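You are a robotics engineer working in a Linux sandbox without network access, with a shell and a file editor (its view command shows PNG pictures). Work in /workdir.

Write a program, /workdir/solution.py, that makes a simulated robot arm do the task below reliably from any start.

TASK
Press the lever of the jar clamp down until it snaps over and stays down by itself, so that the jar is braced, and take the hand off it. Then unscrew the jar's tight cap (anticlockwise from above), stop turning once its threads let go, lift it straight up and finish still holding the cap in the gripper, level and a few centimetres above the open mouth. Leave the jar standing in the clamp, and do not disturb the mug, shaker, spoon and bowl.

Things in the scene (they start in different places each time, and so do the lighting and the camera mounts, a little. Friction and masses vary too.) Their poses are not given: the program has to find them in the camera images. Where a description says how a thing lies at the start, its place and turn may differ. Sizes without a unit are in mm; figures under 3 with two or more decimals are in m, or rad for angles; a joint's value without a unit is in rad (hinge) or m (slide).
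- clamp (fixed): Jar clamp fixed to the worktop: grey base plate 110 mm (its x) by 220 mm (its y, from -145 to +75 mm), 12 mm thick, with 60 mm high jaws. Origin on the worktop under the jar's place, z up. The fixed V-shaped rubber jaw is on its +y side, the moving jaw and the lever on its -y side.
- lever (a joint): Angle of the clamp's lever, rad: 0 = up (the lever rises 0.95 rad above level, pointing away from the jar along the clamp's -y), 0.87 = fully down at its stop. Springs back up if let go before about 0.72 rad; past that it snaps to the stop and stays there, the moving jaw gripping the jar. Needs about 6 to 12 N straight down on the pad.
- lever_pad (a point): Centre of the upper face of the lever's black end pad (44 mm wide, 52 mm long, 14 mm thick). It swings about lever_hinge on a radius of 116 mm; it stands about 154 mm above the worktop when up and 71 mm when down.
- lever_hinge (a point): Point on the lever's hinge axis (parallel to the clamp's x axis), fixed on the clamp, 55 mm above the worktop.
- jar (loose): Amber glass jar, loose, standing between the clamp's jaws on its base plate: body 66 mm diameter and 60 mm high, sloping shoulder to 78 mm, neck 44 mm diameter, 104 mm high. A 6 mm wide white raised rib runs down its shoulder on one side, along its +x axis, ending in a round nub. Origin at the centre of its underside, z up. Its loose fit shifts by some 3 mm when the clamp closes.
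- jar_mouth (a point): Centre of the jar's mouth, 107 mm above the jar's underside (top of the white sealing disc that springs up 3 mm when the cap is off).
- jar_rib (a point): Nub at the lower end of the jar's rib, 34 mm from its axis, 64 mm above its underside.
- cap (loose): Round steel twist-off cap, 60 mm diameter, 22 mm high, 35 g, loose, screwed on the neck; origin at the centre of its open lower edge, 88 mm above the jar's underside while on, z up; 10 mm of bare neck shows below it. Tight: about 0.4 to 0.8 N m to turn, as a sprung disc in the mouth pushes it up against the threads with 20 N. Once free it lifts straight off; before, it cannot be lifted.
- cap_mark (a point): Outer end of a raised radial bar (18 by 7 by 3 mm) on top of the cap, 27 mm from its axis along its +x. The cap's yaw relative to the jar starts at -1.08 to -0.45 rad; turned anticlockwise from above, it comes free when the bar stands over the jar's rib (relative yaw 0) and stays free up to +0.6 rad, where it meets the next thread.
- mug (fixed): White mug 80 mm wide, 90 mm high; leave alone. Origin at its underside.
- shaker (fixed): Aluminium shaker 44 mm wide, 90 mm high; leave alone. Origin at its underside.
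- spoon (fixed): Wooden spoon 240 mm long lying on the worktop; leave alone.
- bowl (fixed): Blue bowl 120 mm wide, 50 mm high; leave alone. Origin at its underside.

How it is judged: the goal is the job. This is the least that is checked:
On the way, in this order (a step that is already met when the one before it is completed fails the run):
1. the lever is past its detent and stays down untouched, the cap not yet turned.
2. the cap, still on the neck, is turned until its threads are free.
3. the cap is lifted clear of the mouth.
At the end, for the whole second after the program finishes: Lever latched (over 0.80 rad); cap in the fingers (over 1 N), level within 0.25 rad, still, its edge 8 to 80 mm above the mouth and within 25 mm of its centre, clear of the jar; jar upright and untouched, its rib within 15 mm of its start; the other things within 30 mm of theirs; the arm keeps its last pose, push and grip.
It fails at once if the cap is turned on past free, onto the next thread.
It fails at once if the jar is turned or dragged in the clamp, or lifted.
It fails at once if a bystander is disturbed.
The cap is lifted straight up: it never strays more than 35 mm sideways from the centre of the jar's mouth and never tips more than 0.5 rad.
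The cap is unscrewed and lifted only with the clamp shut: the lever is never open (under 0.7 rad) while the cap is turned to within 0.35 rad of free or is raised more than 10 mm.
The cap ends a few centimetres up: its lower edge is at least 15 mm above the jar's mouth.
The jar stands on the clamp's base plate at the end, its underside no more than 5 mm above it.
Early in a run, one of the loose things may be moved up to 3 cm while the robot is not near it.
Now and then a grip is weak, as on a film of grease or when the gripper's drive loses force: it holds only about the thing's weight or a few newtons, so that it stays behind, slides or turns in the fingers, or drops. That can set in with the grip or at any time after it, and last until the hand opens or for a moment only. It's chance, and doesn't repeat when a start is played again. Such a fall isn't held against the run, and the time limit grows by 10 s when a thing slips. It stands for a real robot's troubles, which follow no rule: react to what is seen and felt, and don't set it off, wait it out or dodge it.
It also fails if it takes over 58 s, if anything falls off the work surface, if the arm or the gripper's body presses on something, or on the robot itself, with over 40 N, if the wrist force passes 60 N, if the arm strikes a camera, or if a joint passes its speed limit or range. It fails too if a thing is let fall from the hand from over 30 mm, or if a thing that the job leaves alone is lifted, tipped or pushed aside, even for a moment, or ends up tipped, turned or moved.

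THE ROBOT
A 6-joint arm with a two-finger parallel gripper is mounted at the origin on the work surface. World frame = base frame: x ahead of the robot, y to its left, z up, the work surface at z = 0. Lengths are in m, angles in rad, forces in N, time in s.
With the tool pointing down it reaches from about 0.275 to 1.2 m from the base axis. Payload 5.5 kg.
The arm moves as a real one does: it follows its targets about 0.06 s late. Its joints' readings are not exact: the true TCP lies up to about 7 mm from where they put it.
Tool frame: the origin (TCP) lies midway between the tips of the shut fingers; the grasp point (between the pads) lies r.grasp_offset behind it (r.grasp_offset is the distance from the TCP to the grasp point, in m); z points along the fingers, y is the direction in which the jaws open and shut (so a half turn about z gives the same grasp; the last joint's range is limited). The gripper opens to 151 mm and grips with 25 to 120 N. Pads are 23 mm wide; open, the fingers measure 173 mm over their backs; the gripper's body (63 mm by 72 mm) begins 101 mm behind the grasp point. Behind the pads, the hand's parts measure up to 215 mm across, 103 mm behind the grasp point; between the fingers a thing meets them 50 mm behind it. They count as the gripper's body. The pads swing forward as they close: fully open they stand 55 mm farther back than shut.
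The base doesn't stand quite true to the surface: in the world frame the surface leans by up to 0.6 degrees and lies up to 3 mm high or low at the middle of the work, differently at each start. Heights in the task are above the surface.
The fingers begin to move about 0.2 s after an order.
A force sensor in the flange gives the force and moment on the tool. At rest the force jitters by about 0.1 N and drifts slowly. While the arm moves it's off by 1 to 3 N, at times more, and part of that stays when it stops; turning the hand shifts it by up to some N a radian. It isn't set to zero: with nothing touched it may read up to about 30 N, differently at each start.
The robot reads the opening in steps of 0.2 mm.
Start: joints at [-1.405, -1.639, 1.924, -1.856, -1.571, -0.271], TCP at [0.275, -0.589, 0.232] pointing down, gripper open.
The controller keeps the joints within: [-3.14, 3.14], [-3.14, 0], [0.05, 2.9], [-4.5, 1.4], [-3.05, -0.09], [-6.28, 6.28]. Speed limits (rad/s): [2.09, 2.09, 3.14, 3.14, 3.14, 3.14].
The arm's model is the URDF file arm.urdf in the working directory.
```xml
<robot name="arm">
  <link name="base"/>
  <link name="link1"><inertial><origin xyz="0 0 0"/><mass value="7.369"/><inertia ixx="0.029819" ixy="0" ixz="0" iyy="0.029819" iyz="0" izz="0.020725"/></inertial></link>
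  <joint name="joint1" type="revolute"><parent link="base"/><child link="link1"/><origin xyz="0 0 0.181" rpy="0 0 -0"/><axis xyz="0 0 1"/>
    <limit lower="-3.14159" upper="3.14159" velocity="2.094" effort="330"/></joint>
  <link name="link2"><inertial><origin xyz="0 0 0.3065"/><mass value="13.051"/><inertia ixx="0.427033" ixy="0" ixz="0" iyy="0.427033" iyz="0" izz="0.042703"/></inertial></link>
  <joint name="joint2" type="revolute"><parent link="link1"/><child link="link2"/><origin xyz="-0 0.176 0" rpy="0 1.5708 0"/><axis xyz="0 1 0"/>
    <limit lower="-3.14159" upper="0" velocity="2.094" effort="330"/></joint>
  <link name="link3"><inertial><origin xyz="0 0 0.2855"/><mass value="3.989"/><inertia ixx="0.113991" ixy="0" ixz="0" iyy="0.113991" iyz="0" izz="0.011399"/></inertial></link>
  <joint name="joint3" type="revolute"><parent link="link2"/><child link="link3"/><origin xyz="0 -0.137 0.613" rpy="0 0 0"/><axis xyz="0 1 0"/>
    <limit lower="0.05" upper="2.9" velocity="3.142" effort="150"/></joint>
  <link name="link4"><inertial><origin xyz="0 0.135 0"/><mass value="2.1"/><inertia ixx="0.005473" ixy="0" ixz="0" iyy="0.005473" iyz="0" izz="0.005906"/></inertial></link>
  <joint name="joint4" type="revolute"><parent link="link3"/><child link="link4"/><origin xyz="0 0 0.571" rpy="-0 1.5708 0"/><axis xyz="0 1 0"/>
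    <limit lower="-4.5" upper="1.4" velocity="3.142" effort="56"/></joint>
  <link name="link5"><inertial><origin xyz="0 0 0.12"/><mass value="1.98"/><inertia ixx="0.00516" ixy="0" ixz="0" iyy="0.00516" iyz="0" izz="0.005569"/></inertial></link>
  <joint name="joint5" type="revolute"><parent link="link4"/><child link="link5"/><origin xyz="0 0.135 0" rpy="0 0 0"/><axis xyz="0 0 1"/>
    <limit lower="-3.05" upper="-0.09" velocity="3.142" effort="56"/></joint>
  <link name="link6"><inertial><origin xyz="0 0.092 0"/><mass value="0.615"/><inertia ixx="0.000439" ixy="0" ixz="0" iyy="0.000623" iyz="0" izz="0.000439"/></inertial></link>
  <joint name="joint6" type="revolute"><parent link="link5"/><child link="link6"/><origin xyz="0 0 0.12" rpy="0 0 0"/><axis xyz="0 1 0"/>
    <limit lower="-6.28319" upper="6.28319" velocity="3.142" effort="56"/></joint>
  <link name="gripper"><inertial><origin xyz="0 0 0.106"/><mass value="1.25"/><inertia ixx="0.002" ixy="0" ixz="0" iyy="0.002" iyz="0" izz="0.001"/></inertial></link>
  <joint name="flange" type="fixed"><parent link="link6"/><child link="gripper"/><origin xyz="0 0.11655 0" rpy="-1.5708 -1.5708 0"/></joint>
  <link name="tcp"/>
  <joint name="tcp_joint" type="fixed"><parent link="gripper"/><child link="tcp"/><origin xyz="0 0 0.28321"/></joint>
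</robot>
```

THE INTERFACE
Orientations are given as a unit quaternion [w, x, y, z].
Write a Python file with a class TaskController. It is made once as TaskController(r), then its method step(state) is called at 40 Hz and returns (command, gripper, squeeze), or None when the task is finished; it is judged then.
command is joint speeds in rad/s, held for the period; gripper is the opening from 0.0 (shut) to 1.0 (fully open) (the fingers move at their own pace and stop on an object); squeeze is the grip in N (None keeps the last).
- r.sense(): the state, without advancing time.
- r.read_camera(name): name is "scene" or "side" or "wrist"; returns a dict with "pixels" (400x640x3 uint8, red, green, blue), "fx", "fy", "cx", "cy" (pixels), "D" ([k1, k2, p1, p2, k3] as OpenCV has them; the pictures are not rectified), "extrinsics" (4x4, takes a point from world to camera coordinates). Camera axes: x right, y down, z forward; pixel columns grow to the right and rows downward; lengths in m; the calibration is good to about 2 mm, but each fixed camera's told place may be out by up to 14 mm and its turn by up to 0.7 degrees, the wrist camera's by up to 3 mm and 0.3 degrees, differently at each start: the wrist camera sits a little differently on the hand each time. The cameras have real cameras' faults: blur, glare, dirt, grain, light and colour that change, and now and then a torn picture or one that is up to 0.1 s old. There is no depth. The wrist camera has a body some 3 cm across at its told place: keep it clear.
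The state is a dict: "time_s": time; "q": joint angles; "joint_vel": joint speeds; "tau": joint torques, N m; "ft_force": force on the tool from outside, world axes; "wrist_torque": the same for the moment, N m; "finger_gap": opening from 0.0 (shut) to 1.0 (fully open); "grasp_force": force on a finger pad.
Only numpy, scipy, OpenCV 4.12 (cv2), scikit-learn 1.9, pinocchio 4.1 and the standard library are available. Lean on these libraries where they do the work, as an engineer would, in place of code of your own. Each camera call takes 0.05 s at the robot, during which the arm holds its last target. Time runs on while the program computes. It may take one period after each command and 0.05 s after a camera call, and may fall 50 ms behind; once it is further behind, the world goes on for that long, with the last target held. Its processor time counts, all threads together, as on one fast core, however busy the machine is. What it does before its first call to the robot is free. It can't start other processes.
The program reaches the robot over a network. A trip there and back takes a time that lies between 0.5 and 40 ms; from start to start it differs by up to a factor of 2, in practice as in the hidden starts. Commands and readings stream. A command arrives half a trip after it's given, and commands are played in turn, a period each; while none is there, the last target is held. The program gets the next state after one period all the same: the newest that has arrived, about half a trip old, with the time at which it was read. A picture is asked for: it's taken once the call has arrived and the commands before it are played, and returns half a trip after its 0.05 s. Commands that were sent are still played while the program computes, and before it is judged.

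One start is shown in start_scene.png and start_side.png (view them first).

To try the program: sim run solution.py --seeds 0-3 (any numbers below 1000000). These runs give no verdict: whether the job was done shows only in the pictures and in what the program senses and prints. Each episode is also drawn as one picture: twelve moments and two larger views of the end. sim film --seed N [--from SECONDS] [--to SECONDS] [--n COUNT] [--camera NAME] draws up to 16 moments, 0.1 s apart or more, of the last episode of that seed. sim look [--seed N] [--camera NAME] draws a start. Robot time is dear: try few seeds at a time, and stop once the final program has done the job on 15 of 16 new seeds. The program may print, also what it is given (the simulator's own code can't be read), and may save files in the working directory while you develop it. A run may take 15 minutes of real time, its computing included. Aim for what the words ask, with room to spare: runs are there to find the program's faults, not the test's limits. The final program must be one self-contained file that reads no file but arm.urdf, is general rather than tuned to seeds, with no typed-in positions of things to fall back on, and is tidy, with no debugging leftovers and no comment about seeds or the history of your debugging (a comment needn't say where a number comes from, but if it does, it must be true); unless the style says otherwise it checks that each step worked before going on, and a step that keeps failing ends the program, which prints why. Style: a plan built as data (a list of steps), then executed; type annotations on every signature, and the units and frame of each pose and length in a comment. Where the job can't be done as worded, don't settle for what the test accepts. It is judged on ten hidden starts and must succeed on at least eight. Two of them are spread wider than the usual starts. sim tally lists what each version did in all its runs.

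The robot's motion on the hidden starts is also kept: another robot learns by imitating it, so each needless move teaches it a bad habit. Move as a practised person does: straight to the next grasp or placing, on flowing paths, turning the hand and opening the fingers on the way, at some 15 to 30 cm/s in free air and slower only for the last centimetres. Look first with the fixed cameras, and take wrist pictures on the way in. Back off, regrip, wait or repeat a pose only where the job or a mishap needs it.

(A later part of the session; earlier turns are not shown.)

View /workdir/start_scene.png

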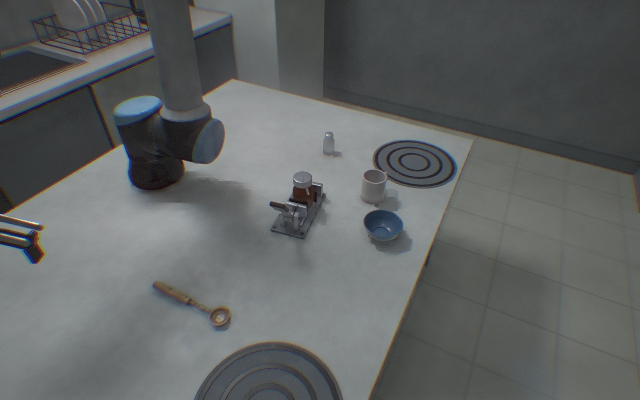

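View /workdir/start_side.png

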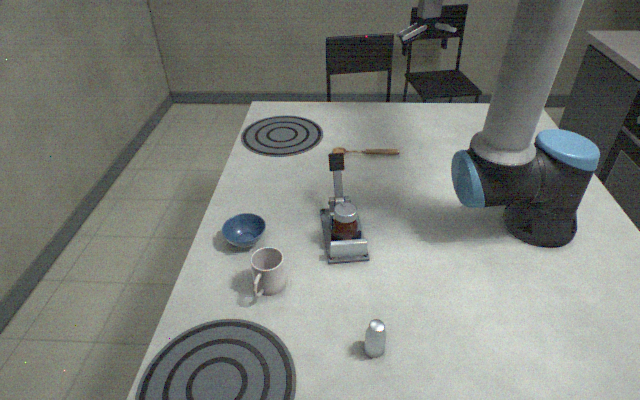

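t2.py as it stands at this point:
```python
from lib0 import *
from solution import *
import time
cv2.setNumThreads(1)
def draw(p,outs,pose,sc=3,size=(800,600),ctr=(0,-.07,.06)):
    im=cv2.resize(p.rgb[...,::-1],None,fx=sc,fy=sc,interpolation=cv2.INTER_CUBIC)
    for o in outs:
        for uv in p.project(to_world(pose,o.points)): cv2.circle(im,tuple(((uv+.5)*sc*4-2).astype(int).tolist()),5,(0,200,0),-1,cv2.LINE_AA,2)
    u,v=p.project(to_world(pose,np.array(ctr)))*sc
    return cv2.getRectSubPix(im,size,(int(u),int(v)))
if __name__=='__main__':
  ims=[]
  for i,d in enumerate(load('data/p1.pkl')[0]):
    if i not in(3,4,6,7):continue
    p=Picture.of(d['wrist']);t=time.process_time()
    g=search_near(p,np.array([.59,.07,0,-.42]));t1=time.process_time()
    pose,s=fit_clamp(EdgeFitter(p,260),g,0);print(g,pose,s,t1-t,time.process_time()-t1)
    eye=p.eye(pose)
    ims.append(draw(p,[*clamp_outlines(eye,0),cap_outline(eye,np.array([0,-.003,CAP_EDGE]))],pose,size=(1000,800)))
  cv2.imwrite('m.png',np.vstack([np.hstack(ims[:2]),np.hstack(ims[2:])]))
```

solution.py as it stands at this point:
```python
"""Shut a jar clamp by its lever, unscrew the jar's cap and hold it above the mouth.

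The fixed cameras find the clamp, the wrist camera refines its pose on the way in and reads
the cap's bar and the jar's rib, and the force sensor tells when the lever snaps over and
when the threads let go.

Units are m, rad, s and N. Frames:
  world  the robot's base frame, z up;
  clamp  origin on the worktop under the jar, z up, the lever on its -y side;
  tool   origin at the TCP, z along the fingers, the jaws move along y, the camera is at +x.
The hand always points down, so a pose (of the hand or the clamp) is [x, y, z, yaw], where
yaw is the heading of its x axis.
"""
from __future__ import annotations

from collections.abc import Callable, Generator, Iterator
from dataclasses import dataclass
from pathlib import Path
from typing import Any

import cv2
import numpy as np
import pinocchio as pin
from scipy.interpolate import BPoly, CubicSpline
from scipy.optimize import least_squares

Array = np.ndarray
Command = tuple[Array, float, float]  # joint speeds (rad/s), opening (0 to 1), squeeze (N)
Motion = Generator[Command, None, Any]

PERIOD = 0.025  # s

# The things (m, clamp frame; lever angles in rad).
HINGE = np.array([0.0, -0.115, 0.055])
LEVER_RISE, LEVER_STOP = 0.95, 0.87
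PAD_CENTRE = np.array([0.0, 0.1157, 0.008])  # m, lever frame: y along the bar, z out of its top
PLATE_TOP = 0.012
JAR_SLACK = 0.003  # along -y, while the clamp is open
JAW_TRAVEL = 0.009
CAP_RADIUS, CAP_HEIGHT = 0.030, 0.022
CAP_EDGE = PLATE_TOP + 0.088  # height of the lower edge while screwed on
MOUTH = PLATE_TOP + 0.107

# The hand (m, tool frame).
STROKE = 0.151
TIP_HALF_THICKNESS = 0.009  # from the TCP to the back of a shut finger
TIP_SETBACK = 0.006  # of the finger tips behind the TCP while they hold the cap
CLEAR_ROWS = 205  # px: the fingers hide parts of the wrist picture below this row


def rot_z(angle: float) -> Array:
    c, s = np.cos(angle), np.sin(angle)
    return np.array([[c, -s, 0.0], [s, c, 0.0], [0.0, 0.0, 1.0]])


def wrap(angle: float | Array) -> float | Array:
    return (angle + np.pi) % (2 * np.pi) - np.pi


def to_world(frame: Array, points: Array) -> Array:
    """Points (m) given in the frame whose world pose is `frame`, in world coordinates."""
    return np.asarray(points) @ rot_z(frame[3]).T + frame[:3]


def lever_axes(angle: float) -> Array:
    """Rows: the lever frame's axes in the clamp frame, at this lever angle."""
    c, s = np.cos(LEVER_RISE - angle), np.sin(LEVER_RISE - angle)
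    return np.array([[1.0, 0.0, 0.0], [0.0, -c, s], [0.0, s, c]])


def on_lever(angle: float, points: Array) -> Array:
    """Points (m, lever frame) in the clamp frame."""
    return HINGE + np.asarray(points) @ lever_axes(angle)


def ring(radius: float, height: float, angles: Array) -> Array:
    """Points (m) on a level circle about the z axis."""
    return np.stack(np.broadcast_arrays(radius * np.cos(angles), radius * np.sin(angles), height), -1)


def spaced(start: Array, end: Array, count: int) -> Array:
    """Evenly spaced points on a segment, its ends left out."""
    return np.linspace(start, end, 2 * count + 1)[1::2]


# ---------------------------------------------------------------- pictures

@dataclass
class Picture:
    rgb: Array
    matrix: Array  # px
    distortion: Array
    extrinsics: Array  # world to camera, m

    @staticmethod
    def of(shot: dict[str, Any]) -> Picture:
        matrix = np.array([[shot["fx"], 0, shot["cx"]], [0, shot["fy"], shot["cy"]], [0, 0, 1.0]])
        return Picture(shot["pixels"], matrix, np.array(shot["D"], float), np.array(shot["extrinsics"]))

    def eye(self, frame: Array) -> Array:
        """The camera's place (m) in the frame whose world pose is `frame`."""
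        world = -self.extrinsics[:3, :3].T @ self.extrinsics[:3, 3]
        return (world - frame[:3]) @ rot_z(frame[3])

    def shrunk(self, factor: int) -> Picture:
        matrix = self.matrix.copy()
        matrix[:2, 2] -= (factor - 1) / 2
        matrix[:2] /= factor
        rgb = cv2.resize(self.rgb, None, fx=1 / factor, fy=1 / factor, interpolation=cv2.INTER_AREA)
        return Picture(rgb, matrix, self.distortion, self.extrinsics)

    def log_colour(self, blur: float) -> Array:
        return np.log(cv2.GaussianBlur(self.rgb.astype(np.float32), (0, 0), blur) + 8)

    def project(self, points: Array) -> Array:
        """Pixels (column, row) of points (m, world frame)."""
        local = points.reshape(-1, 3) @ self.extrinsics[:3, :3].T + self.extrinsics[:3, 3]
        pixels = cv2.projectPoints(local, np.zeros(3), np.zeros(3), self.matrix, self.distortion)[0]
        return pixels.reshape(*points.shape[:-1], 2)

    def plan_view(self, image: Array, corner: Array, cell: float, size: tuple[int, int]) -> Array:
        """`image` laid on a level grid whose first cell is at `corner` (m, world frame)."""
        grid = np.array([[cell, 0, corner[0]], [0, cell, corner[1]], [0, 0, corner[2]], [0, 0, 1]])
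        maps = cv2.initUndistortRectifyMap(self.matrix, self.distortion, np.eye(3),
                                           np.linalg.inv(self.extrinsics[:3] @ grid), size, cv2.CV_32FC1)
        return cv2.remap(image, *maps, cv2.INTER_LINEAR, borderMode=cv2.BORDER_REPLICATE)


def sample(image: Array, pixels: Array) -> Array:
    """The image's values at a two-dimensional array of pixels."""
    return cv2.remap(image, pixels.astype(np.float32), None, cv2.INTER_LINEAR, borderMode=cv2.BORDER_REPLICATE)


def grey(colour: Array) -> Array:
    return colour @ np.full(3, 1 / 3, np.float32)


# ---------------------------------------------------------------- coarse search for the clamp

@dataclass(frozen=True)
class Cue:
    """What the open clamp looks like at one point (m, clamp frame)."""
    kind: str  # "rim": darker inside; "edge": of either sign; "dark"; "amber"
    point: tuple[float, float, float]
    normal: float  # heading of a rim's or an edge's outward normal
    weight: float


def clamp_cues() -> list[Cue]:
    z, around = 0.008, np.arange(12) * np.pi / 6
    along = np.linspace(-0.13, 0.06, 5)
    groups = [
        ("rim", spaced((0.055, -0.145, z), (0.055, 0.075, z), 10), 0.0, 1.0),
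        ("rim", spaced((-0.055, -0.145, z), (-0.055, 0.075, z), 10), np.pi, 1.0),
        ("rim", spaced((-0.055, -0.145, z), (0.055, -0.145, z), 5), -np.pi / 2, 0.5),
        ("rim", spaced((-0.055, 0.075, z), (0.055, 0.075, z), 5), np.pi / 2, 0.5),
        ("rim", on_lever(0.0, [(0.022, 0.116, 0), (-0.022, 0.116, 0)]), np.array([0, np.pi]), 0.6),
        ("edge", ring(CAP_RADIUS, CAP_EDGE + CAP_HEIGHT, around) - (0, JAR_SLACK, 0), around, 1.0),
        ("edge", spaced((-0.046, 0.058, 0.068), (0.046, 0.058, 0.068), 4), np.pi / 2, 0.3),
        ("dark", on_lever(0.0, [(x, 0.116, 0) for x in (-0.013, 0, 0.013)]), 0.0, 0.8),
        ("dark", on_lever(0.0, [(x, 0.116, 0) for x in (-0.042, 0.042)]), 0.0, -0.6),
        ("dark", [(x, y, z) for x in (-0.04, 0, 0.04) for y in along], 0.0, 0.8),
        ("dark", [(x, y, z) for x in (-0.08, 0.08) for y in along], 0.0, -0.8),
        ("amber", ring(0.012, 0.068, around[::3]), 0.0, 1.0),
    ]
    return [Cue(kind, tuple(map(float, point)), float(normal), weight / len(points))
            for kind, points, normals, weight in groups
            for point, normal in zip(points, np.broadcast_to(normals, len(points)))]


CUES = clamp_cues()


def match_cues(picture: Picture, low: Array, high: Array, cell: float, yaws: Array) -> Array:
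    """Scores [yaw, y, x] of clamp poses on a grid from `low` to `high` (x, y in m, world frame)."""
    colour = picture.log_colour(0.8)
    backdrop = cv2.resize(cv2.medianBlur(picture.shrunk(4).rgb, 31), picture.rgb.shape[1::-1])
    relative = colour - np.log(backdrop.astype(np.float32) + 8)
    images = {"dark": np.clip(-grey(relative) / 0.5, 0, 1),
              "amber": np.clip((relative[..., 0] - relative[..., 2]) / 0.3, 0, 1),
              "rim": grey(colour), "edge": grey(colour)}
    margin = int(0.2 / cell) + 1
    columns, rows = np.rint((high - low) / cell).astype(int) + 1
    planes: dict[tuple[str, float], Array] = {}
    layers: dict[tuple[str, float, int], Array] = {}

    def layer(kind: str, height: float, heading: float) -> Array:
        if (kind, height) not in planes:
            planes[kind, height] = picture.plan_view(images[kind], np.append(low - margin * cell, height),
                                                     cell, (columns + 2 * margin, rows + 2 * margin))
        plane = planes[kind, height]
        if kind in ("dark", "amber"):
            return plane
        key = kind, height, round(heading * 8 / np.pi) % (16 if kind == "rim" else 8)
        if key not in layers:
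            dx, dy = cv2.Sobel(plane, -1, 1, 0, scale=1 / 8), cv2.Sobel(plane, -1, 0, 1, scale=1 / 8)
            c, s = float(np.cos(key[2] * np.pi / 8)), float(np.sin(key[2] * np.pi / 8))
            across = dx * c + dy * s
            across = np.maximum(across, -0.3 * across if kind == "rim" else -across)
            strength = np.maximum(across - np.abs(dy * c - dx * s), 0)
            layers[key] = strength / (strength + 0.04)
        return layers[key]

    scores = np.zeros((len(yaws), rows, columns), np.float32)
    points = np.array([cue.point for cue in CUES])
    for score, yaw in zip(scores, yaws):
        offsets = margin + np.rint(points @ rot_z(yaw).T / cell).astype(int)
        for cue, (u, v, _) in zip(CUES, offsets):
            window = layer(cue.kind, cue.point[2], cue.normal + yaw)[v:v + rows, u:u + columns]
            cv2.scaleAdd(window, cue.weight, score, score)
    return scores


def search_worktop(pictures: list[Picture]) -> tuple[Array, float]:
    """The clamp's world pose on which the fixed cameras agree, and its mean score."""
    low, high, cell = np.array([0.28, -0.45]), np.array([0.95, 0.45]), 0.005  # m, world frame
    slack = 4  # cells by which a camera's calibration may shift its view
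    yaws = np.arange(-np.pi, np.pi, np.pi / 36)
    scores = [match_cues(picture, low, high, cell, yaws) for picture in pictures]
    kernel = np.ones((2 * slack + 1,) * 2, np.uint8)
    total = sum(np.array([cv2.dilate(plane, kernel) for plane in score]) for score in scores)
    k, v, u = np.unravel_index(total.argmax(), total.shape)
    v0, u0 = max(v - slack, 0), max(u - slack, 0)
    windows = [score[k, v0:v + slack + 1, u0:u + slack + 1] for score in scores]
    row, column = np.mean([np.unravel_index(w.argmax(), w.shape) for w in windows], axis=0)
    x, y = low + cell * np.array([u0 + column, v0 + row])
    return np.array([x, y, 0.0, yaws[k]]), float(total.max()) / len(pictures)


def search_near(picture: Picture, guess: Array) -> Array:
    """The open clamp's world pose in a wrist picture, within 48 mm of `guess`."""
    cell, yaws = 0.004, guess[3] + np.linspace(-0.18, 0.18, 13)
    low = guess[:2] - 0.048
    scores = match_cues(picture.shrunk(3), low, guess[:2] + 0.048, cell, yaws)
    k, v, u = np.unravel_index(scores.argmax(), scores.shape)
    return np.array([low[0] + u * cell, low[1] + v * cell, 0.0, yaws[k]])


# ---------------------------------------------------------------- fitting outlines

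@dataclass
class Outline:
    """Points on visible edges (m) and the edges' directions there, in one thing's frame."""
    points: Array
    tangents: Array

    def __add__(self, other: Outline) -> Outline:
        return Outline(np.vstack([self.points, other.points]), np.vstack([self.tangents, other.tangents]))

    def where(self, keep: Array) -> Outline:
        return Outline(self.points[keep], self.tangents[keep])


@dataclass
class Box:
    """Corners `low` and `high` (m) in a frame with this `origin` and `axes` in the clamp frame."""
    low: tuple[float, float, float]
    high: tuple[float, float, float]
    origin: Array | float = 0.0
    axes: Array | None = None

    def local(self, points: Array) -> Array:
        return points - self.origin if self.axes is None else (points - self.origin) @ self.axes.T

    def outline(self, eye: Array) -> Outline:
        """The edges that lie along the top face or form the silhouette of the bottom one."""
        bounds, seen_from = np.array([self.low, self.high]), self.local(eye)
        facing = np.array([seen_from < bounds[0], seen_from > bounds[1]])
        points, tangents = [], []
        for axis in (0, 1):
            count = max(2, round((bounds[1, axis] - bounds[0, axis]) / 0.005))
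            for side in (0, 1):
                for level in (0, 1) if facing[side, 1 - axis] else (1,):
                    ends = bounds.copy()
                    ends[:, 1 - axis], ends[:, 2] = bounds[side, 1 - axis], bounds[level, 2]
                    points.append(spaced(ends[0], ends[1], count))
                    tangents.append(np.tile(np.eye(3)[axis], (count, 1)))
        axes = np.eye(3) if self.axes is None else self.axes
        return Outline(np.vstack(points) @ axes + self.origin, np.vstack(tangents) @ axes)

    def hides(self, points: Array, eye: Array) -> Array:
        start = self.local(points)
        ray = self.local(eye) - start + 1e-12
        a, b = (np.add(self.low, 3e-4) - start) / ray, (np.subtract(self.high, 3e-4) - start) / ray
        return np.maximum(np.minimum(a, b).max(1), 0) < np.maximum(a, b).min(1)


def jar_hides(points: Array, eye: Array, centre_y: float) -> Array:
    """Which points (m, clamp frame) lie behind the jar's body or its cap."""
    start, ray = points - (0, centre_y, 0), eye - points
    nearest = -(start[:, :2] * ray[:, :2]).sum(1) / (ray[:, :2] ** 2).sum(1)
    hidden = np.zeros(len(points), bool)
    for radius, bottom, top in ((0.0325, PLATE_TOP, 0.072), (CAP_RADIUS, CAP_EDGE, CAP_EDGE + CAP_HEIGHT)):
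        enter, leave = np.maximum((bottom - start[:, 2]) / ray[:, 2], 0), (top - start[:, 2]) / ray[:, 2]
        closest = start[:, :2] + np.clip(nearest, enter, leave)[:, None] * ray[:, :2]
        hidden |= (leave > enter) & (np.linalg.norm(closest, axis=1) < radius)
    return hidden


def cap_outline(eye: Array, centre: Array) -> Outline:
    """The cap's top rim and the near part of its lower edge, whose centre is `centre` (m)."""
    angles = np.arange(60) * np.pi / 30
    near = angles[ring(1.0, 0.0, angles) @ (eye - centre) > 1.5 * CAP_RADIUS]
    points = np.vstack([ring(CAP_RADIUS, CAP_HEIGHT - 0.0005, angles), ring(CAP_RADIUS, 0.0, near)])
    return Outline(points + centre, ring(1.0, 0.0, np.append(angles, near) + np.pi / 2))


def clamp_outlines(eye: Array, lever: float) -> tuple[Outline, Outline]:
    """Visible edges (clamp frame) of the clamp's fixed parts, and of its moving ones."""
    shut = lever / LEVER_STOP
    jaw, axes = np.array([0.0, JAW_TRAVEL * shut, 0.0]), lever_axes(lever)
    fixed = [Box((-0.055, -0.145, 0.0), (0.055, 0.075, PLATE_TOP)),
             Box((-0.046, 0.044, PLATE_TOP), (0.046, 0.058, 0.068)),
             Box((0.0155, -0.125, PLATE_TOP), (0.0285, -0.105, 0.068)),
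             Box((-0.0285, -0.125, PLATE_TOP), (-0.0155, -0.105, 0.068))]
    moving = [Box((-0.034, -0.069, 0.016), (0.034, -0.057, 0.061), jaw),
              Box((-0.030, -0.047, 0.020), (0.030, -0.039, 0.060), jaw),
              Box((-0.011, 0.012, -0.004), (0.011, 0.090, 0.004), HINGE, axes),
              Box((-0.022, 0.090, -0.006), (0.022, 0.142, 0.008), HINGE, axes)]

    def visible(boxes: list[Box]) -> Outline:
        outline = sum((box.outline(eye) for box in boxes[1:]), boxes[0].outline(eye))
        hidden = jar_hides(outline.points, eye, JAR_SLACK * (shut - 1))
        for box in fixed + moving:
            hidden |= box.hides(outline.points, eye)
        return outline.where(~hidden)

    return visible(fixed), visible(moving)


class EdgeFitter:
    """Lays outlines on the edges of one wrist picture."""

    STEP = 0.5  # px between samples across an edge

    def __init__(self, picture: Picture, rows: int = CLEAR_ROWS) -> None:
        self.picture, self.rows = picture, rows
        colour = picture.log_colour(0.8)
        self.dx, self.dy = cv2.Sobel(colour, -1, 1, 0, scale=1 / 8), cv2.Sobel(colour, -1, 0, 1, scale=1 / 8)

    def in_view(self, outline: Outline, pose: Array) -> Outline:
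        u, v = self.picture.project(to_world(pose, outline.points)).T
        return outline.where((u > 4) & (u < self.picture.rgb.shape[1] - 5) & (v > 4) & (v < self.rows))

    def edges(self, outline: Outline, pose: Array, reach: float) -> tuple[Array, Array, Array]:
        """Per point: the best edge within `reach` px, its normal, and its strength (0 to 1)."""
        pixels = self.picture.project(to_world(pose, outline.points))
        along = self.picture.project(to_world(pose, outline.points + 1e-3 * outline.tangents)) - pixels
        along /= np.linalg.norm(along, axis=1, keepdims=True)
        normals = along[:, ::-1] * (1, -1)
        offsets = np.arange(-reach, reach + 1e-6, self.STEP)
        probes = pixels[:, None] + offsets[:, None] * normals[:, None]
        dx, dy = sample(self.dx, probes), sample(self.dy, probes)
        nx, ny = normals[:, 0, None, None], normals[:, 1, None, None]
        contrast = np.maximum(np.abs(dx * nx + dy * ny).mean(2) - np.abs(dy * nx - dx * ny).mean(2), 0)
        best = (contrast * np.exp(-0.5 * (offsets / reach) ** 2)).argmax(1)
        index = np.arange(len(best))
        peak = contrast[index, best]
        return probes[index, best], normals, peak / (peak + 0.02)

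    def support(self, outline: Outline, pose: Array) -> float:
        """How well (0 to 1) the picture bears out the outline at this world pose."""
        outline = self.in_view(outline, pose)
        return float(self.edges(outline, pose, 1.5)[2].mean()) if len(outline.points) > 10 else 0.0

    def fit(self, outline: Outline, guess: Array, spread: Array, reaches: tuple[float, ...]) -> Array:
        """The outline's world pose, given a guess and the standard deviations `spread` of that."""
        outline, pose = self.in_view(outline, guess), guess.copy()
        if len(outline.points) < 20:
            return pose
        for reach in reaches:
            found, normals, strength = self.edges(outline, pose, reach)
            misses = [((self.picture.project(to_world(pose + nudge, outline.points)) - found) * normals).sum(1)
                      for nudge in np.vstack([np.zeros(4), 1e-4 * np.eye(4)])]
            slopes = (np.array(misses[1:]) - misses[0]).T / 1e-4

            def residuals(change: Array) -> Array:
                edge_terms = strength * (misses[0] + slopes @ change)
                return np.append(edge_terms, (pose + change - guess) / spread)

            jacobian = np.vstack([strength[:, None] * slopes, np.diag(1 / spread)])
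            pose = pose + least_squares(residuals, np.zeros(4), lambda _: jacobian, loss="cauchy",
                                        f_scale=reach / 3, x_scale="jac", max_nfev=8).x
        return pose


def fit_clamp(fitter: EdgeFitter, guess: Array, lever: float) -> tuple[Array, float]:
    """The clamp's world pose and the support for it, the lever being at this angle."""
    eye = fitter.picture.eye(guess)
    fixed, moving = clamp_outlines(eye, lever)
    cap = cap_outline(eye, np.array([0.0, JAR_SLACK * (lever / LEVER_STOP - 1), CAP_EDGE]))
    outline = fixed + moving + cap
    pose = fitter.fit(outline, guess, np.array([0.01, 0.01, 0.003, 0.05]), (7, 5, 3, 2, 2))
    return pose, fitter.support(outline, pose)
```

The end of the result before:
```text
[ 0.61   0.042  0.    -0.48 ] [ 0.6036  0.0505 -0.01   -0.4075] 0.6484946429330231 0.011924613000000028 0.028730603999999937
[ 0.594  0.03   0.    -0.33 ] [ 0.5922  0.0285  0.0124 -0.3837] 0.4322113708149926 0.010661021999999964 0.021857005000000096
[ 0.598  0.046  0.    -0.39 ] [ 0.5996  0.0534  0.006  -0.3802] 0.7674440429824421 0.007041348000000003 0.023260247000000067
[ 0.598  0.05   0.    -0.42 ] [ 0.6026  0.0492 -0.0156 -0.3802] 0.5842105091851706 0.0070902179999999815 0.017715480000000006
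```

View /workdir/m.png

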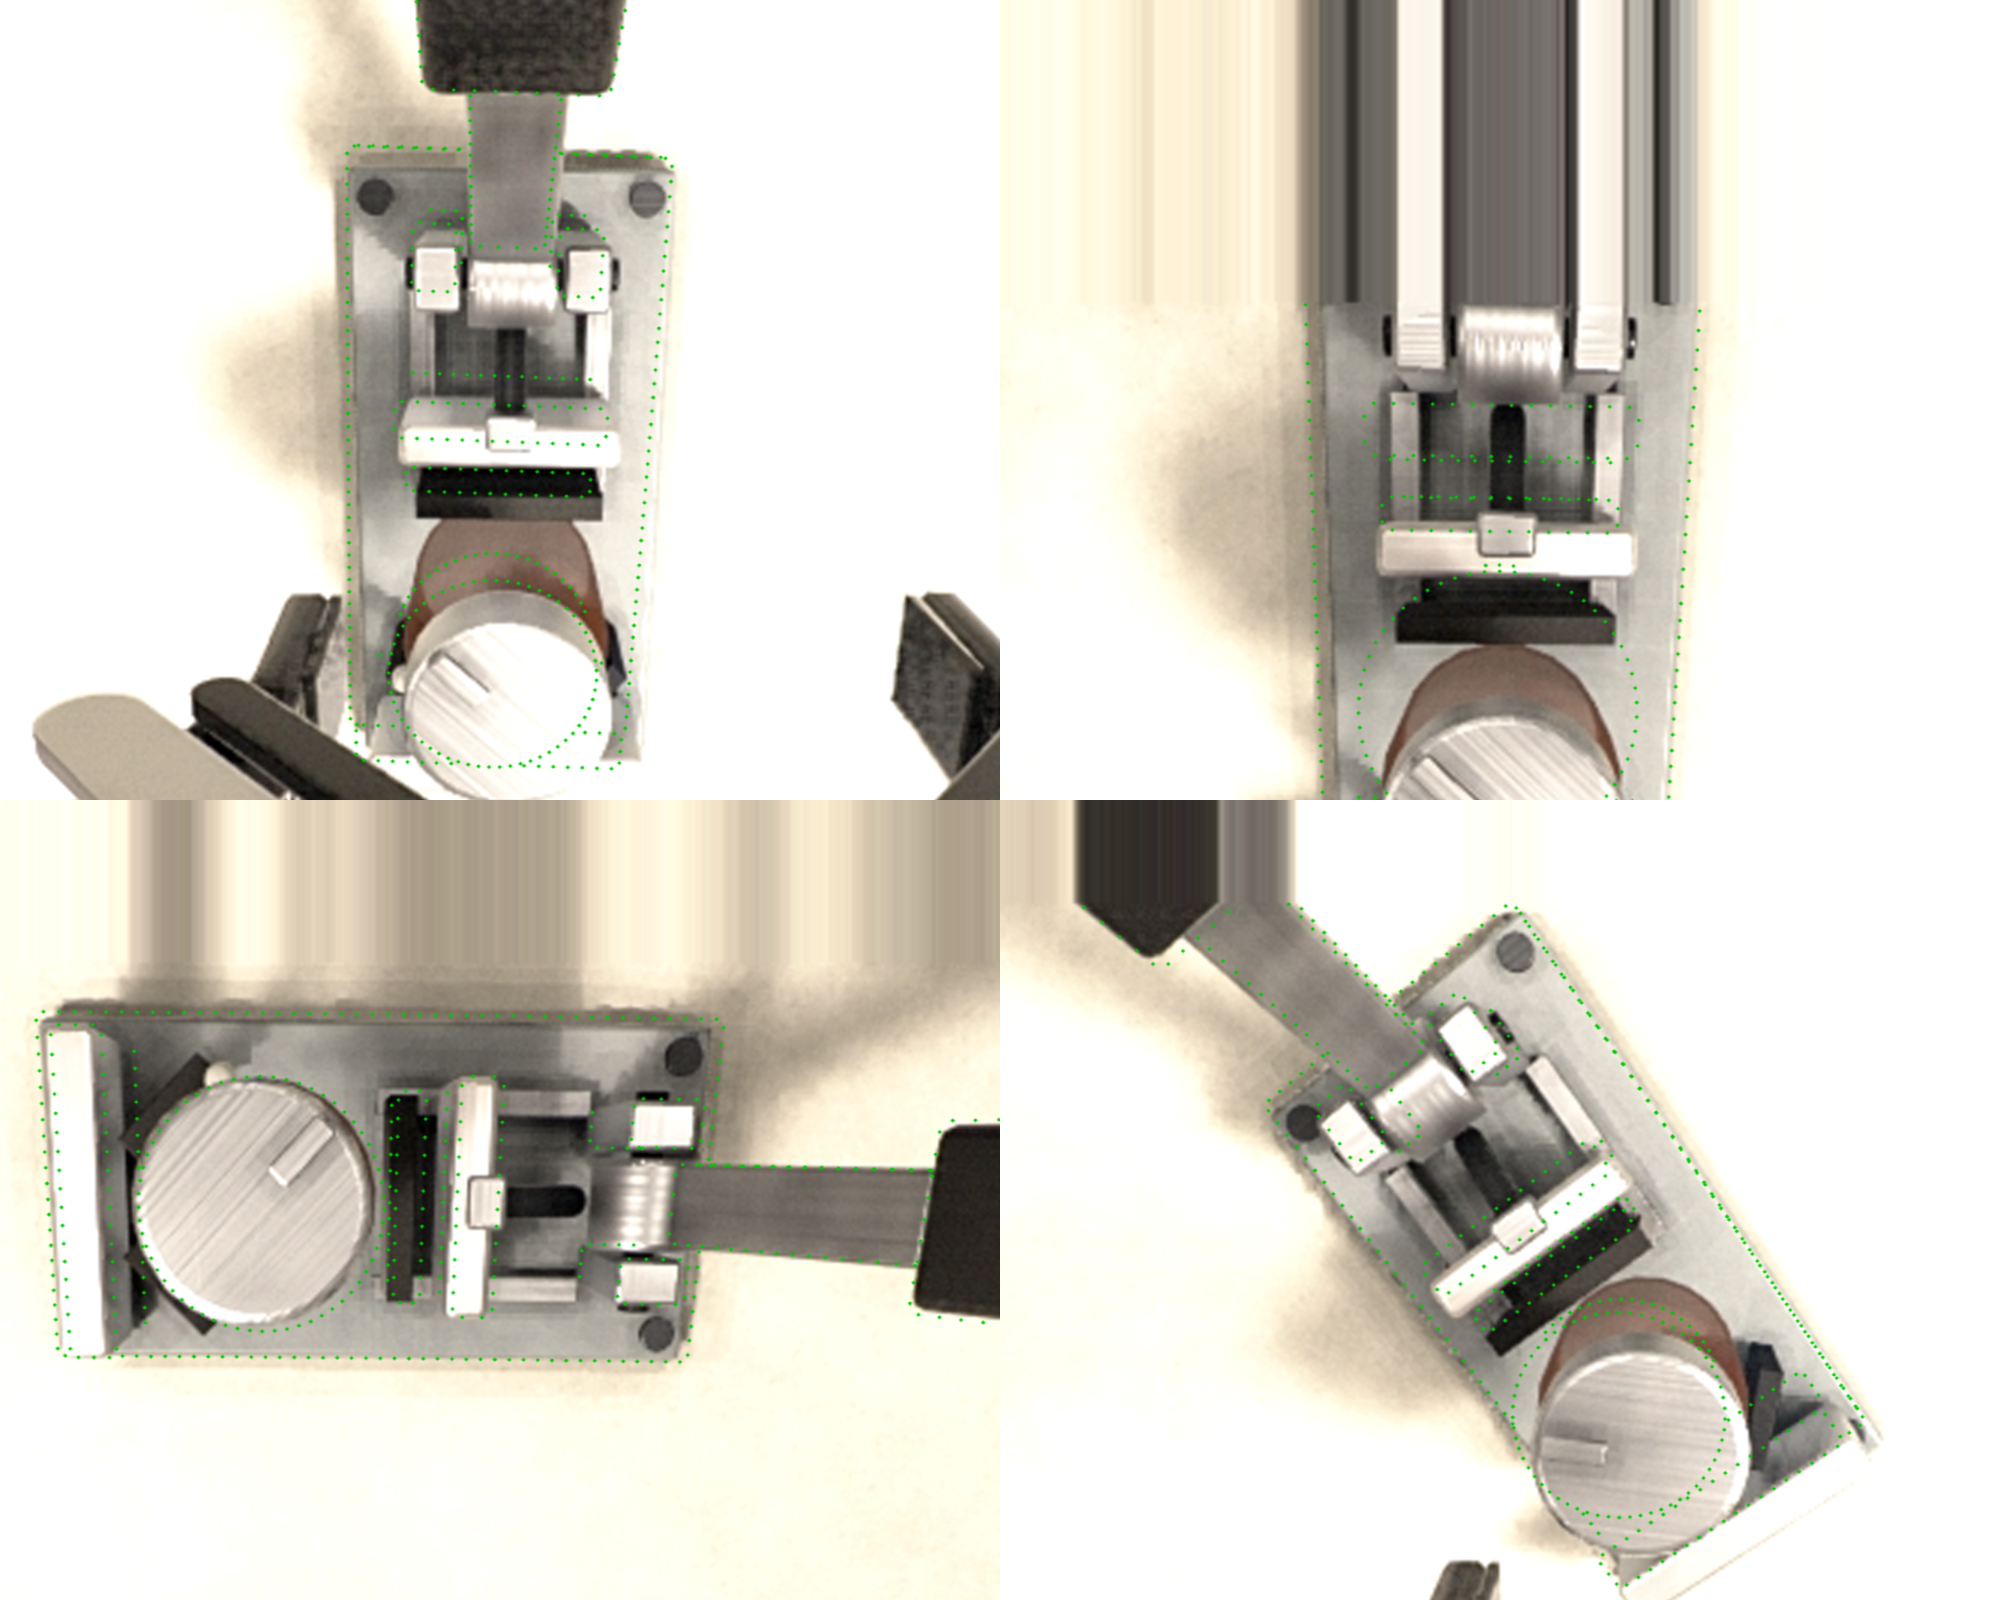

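```bash
cd /workdir; python - <<'E'
import re
s=open('solution.py').read()
a=s.index('def search_near');b=s.index('# ---------------------------------------------------------------- fitting outlines')
s=s[:a]+s[b:]
s=s.replace('''    def shrunk(self, factor: int) -> Picture:
        matrix = self.matrix.copy()
        matrix[:2, 2] -= (factor - 1) / 2
        matrix[:2] /= factor
        rgb = cv2.resize(self.rgb, None, fx=1 / factor, fy=1 / factor, interpolation=cv2.INTER_AREA)
        return Picture(rgb, matrix, self.distortion, self.extrinsics)

''','')
s=s.replace('''    backdrop = cv2.resize(cv2.medianBlur(picture.shrunk(4).rgb, 31), picture.rgb.shape[1::-1])
''','''    small = cv2.resize(picture.rgb, None, fx=0.25, fy=0.25, interpolation=cv2.INTER_AREA)
    backdrop = cv2.resize(cv2.medianBlur(small, 31), picture.rgb.shape[1::-1])
''')
a=s.index('class EdgeFitter')
s=s[:a]+'''class EdgeFitter:
    """Lays outlines on the edges of one wrist picture, above pixel row `rows`."""

    def __init__(self, picture: Picture, rows: int = CLEAR_ROWS) -> None:
        self.picture, self.rows = picture, rows
        image = grey(picture.log_colour(0.7))[:rows + 8]
        dx, dy = cv2.Sobel(image, -1, 1, 0, scale=1 / 8), cv2.Sobel(image, -1, 0, 1, scale=1 / 8)
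        self.gradient = cv2.merge([dx, dy])

    @staticmethod
    def contrast(gradient: Array, normal: Array) -> Array:
        """The strength (0 to 1) of an edge across `normal`."""
        dx, dy, nx, ny = gradient[..., 0], gradient[..., 1], normal[..., 0], normal[..., 1]
        excess = np.maximum(np.abs(dx * nx + dy * ny) - 1.5 * np.abs(dy * nx - dx * ny), 0)
        return excess / (excess + 0.04)

    def in_view(self, outline: Outline, pose: Array) -> Outline:
        u, v = self.picture.project(to_world(pose, outline.points)).T
        return outline.where((u > 4) & (u < self.picture.rgb.shape[1] - 5) & (v > 4) & (v < self.rows))

    def trace(self, outline: Outline, pose: Array) -> tuple[Array, Array]:
        """The outline's pixels at this world pose, and its normals in the picture."""
        pixels = self.picture.project(to_world(pose, outline.points))
        along = self.picture.project(to_world(pose, outline.points + 1e-3 * outline.tangents)) - pixels
        return pixels, along[:, ::-1] * (1, -1) / np.linalg.norm(along, axis=1, keepdims=True)

    def edges(self, outline: Outline, pose: Array, reach: float) -> tuple[Array, Array, Array]:
        """Per point: the best edge within `reach` px, its normal, and its strength."""
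        pixels, normals = self.trace(outline, pose)
        offsets = np.linspace(-reach, reach, 17)
        probes = pixels[:, None] + offsets[:, None] * normals[:, None]
        strength = self.contrast(sample(self.gradient, probes), normals[:, None])
        best = np.arange(len(pixels)), (strength / (1 - strength) * np.exp(-(offsets / reach) ** 2)).argmax(1)
        return probes[best], normals, strength[best]

    def support(self, outline: Outline, pose: Array) -> float:
        """How well (0 to 1) the picture bears out the outline at this world pose."""
        outline = self.in_view(outline, pose)
        return float(self.edges(outline, pose, 1.0)[2].mean()) if len(outline.points) > 10 else 0.0

    def search(self, outline: Outline, guess: Array, reach: float, turns: Array) -> Array:
        """The best world pose on a grid within `reach` (m) of `guess`, turned by one of `turns`."""
        outline = self.in_view(outline, guess)
        if len(outline.points) < 20:
            return guess
        outline = outline.where(slice(None, None, 1 + len(outline.points) // 200))
        headings = ring(1.0, 0.0, np.arange(8) * np.pi / 8)[:, :2].astype(np.float32)
        maps = [cv2.dilate(self.contrast(self.gradient, heading), np.ones((2, 2), np.uint8)) for heading in headings]
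        steps = np.linspace(-reach, reach, 2 * round(reach / 0.002) + 1)
        shifts = np.stack(np.meshgrid(steps, steps), -1).reshape(-1, 2)
        pivot = outline.points.mean(0) * (1, 1, 0)
        poses = [np.append(to_world(guess, pivot) - rot_z(guess[3] + turn) @ pivot, guess[3] + turn) for turn in turns]
        scores = np.zeros((len(poses), len(shifts)))
        for score, pose in zip(scores, poses):
            pixels, normals = self.trace(outline, pose)
            slopes = np.array([self.picture.project(to_world(pose, outline.points) + 1e-3 * axis) - pixels
                               for axis in np.eye(3)[:2]], np.float32) * 1e3
            bins = np.abs(normals @ headings.T).argmax(1)
            for k in np.unique(bins):
                moved = shifts.astype(np.float32) @ slopes[:, bins == k].reshape(2, -1)
                moved += pixels[bins == k].astype(np.float32).ravel()
                score += sample(maps[k], moved.reshape(len(shifts), -1, 2)).sum(1)
        turn, shift = np.unravel_index(scores.argmax(), scores.shape)
        return poses[turn] + np.append(shifts[shift], (0, 0))

    def fit(self, outline: Outline, guess: Array, spread: Array) -> Array:
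        """The outline's world pose, given a close guess and the standard deviations of that."""
        outline, pose = self.in_view(outline, guess), guess.copy()
        if len(outline.points) < 20:
            return pose
        for reach in (4.0, 3.0, 2.0, 2.0):  # px
            found, normals, strength = self.edges(outline, pose, reach)
            misses = [((self.picture.project(to_world(pose + nudge, outline.points)) - found) * normals).sum(1)
                      for nudge in np.vstack([np.zeros(4), 1e-4 * np.eye(4)])]
            slopes = (np.array(misses[1:]) - misses[0]).T / 1e-4
            jacobian = np.vstack([strength[:, None] * slopes, np.diag(1 / spread)])
            residuals = np.append(strength * misses[0], (pose - guess) / spread)
            pose = pose + least_squares(lambda change: residuals + jacobian @ change, np.zeros(4),
                                        lambda _: jacobian.copy(), loss="soft_l1", f_scale=reach / 4,
                                        x_scale="jac", max_nfev=6).x
        return pose


def fit_clamp(fitter: EdgeFitter, guess: Array, lever: float, reach: float) -> tuple[Array, float]:
    """The clamp's world pose within `reach` (m) of `guess`, at this lever angle, and its support."""
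    def outline(pose: Array) -> Outline:
        eye = fitter.picture.eye(pose)
        fixed, moving = clamp_outlines(eye, lever)
        return fixed + moving + cap_outline(eye, np.array([0.0, JAR_SLACK * (lever / LEVER_STOP - 1), CAP_EDGE]))

    turns = 0.03 * np.arange(-round(reach / 0.01), round(reach / 0.01) + 1)
    pose = fitter.search(outline(guess), guess, reach, turns)
    edges = outline(pose)
    pose = fitter.fit(edges, pose, np.array([0.01, 0.01, 0.003, 0.05]))
    return pose, fitter.support(edges, pose)
'''
open('solution.py','w').write(s)
s=open('t2.py').read()
s=s.replace("g=search_near(p,np.array([.59,.07,0,-.42]))","g=np.array([.59,.07,0,-.42])").replace("g,0);","g,0,.04);")
open('t2.py','w').write(s)
E
OMP_NUM_THREADS=1 python t2.py
```

View /workdir/m.png

```text
[ 0.59  0.07  0.   -0.42] [ 0.6011  0.0572  0.002  -0.3791] 0.56896332440302 4.439999999994448e-06 0.062734823
[ 0.59  0.07  0.   -0.42] [ 0.6013  0.0568  0.0022 -0.3821] 0.5511204206304845 5.990000000011264e-06 0.046628003999999945
[ 0.59  0.07  0.   -0.42] [ 0.5999  0.0556  0.0011 -0.3787] 0.6335951674135339 6.500000000020378e-06 0.04974321799999992
[ 0.59  0.07  0.   -0.42] [ 0.6039  0.0568  0.0038 -0.3932] 0.5233892391520899 9.119999999973594e-06 0.05043468799999995
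```

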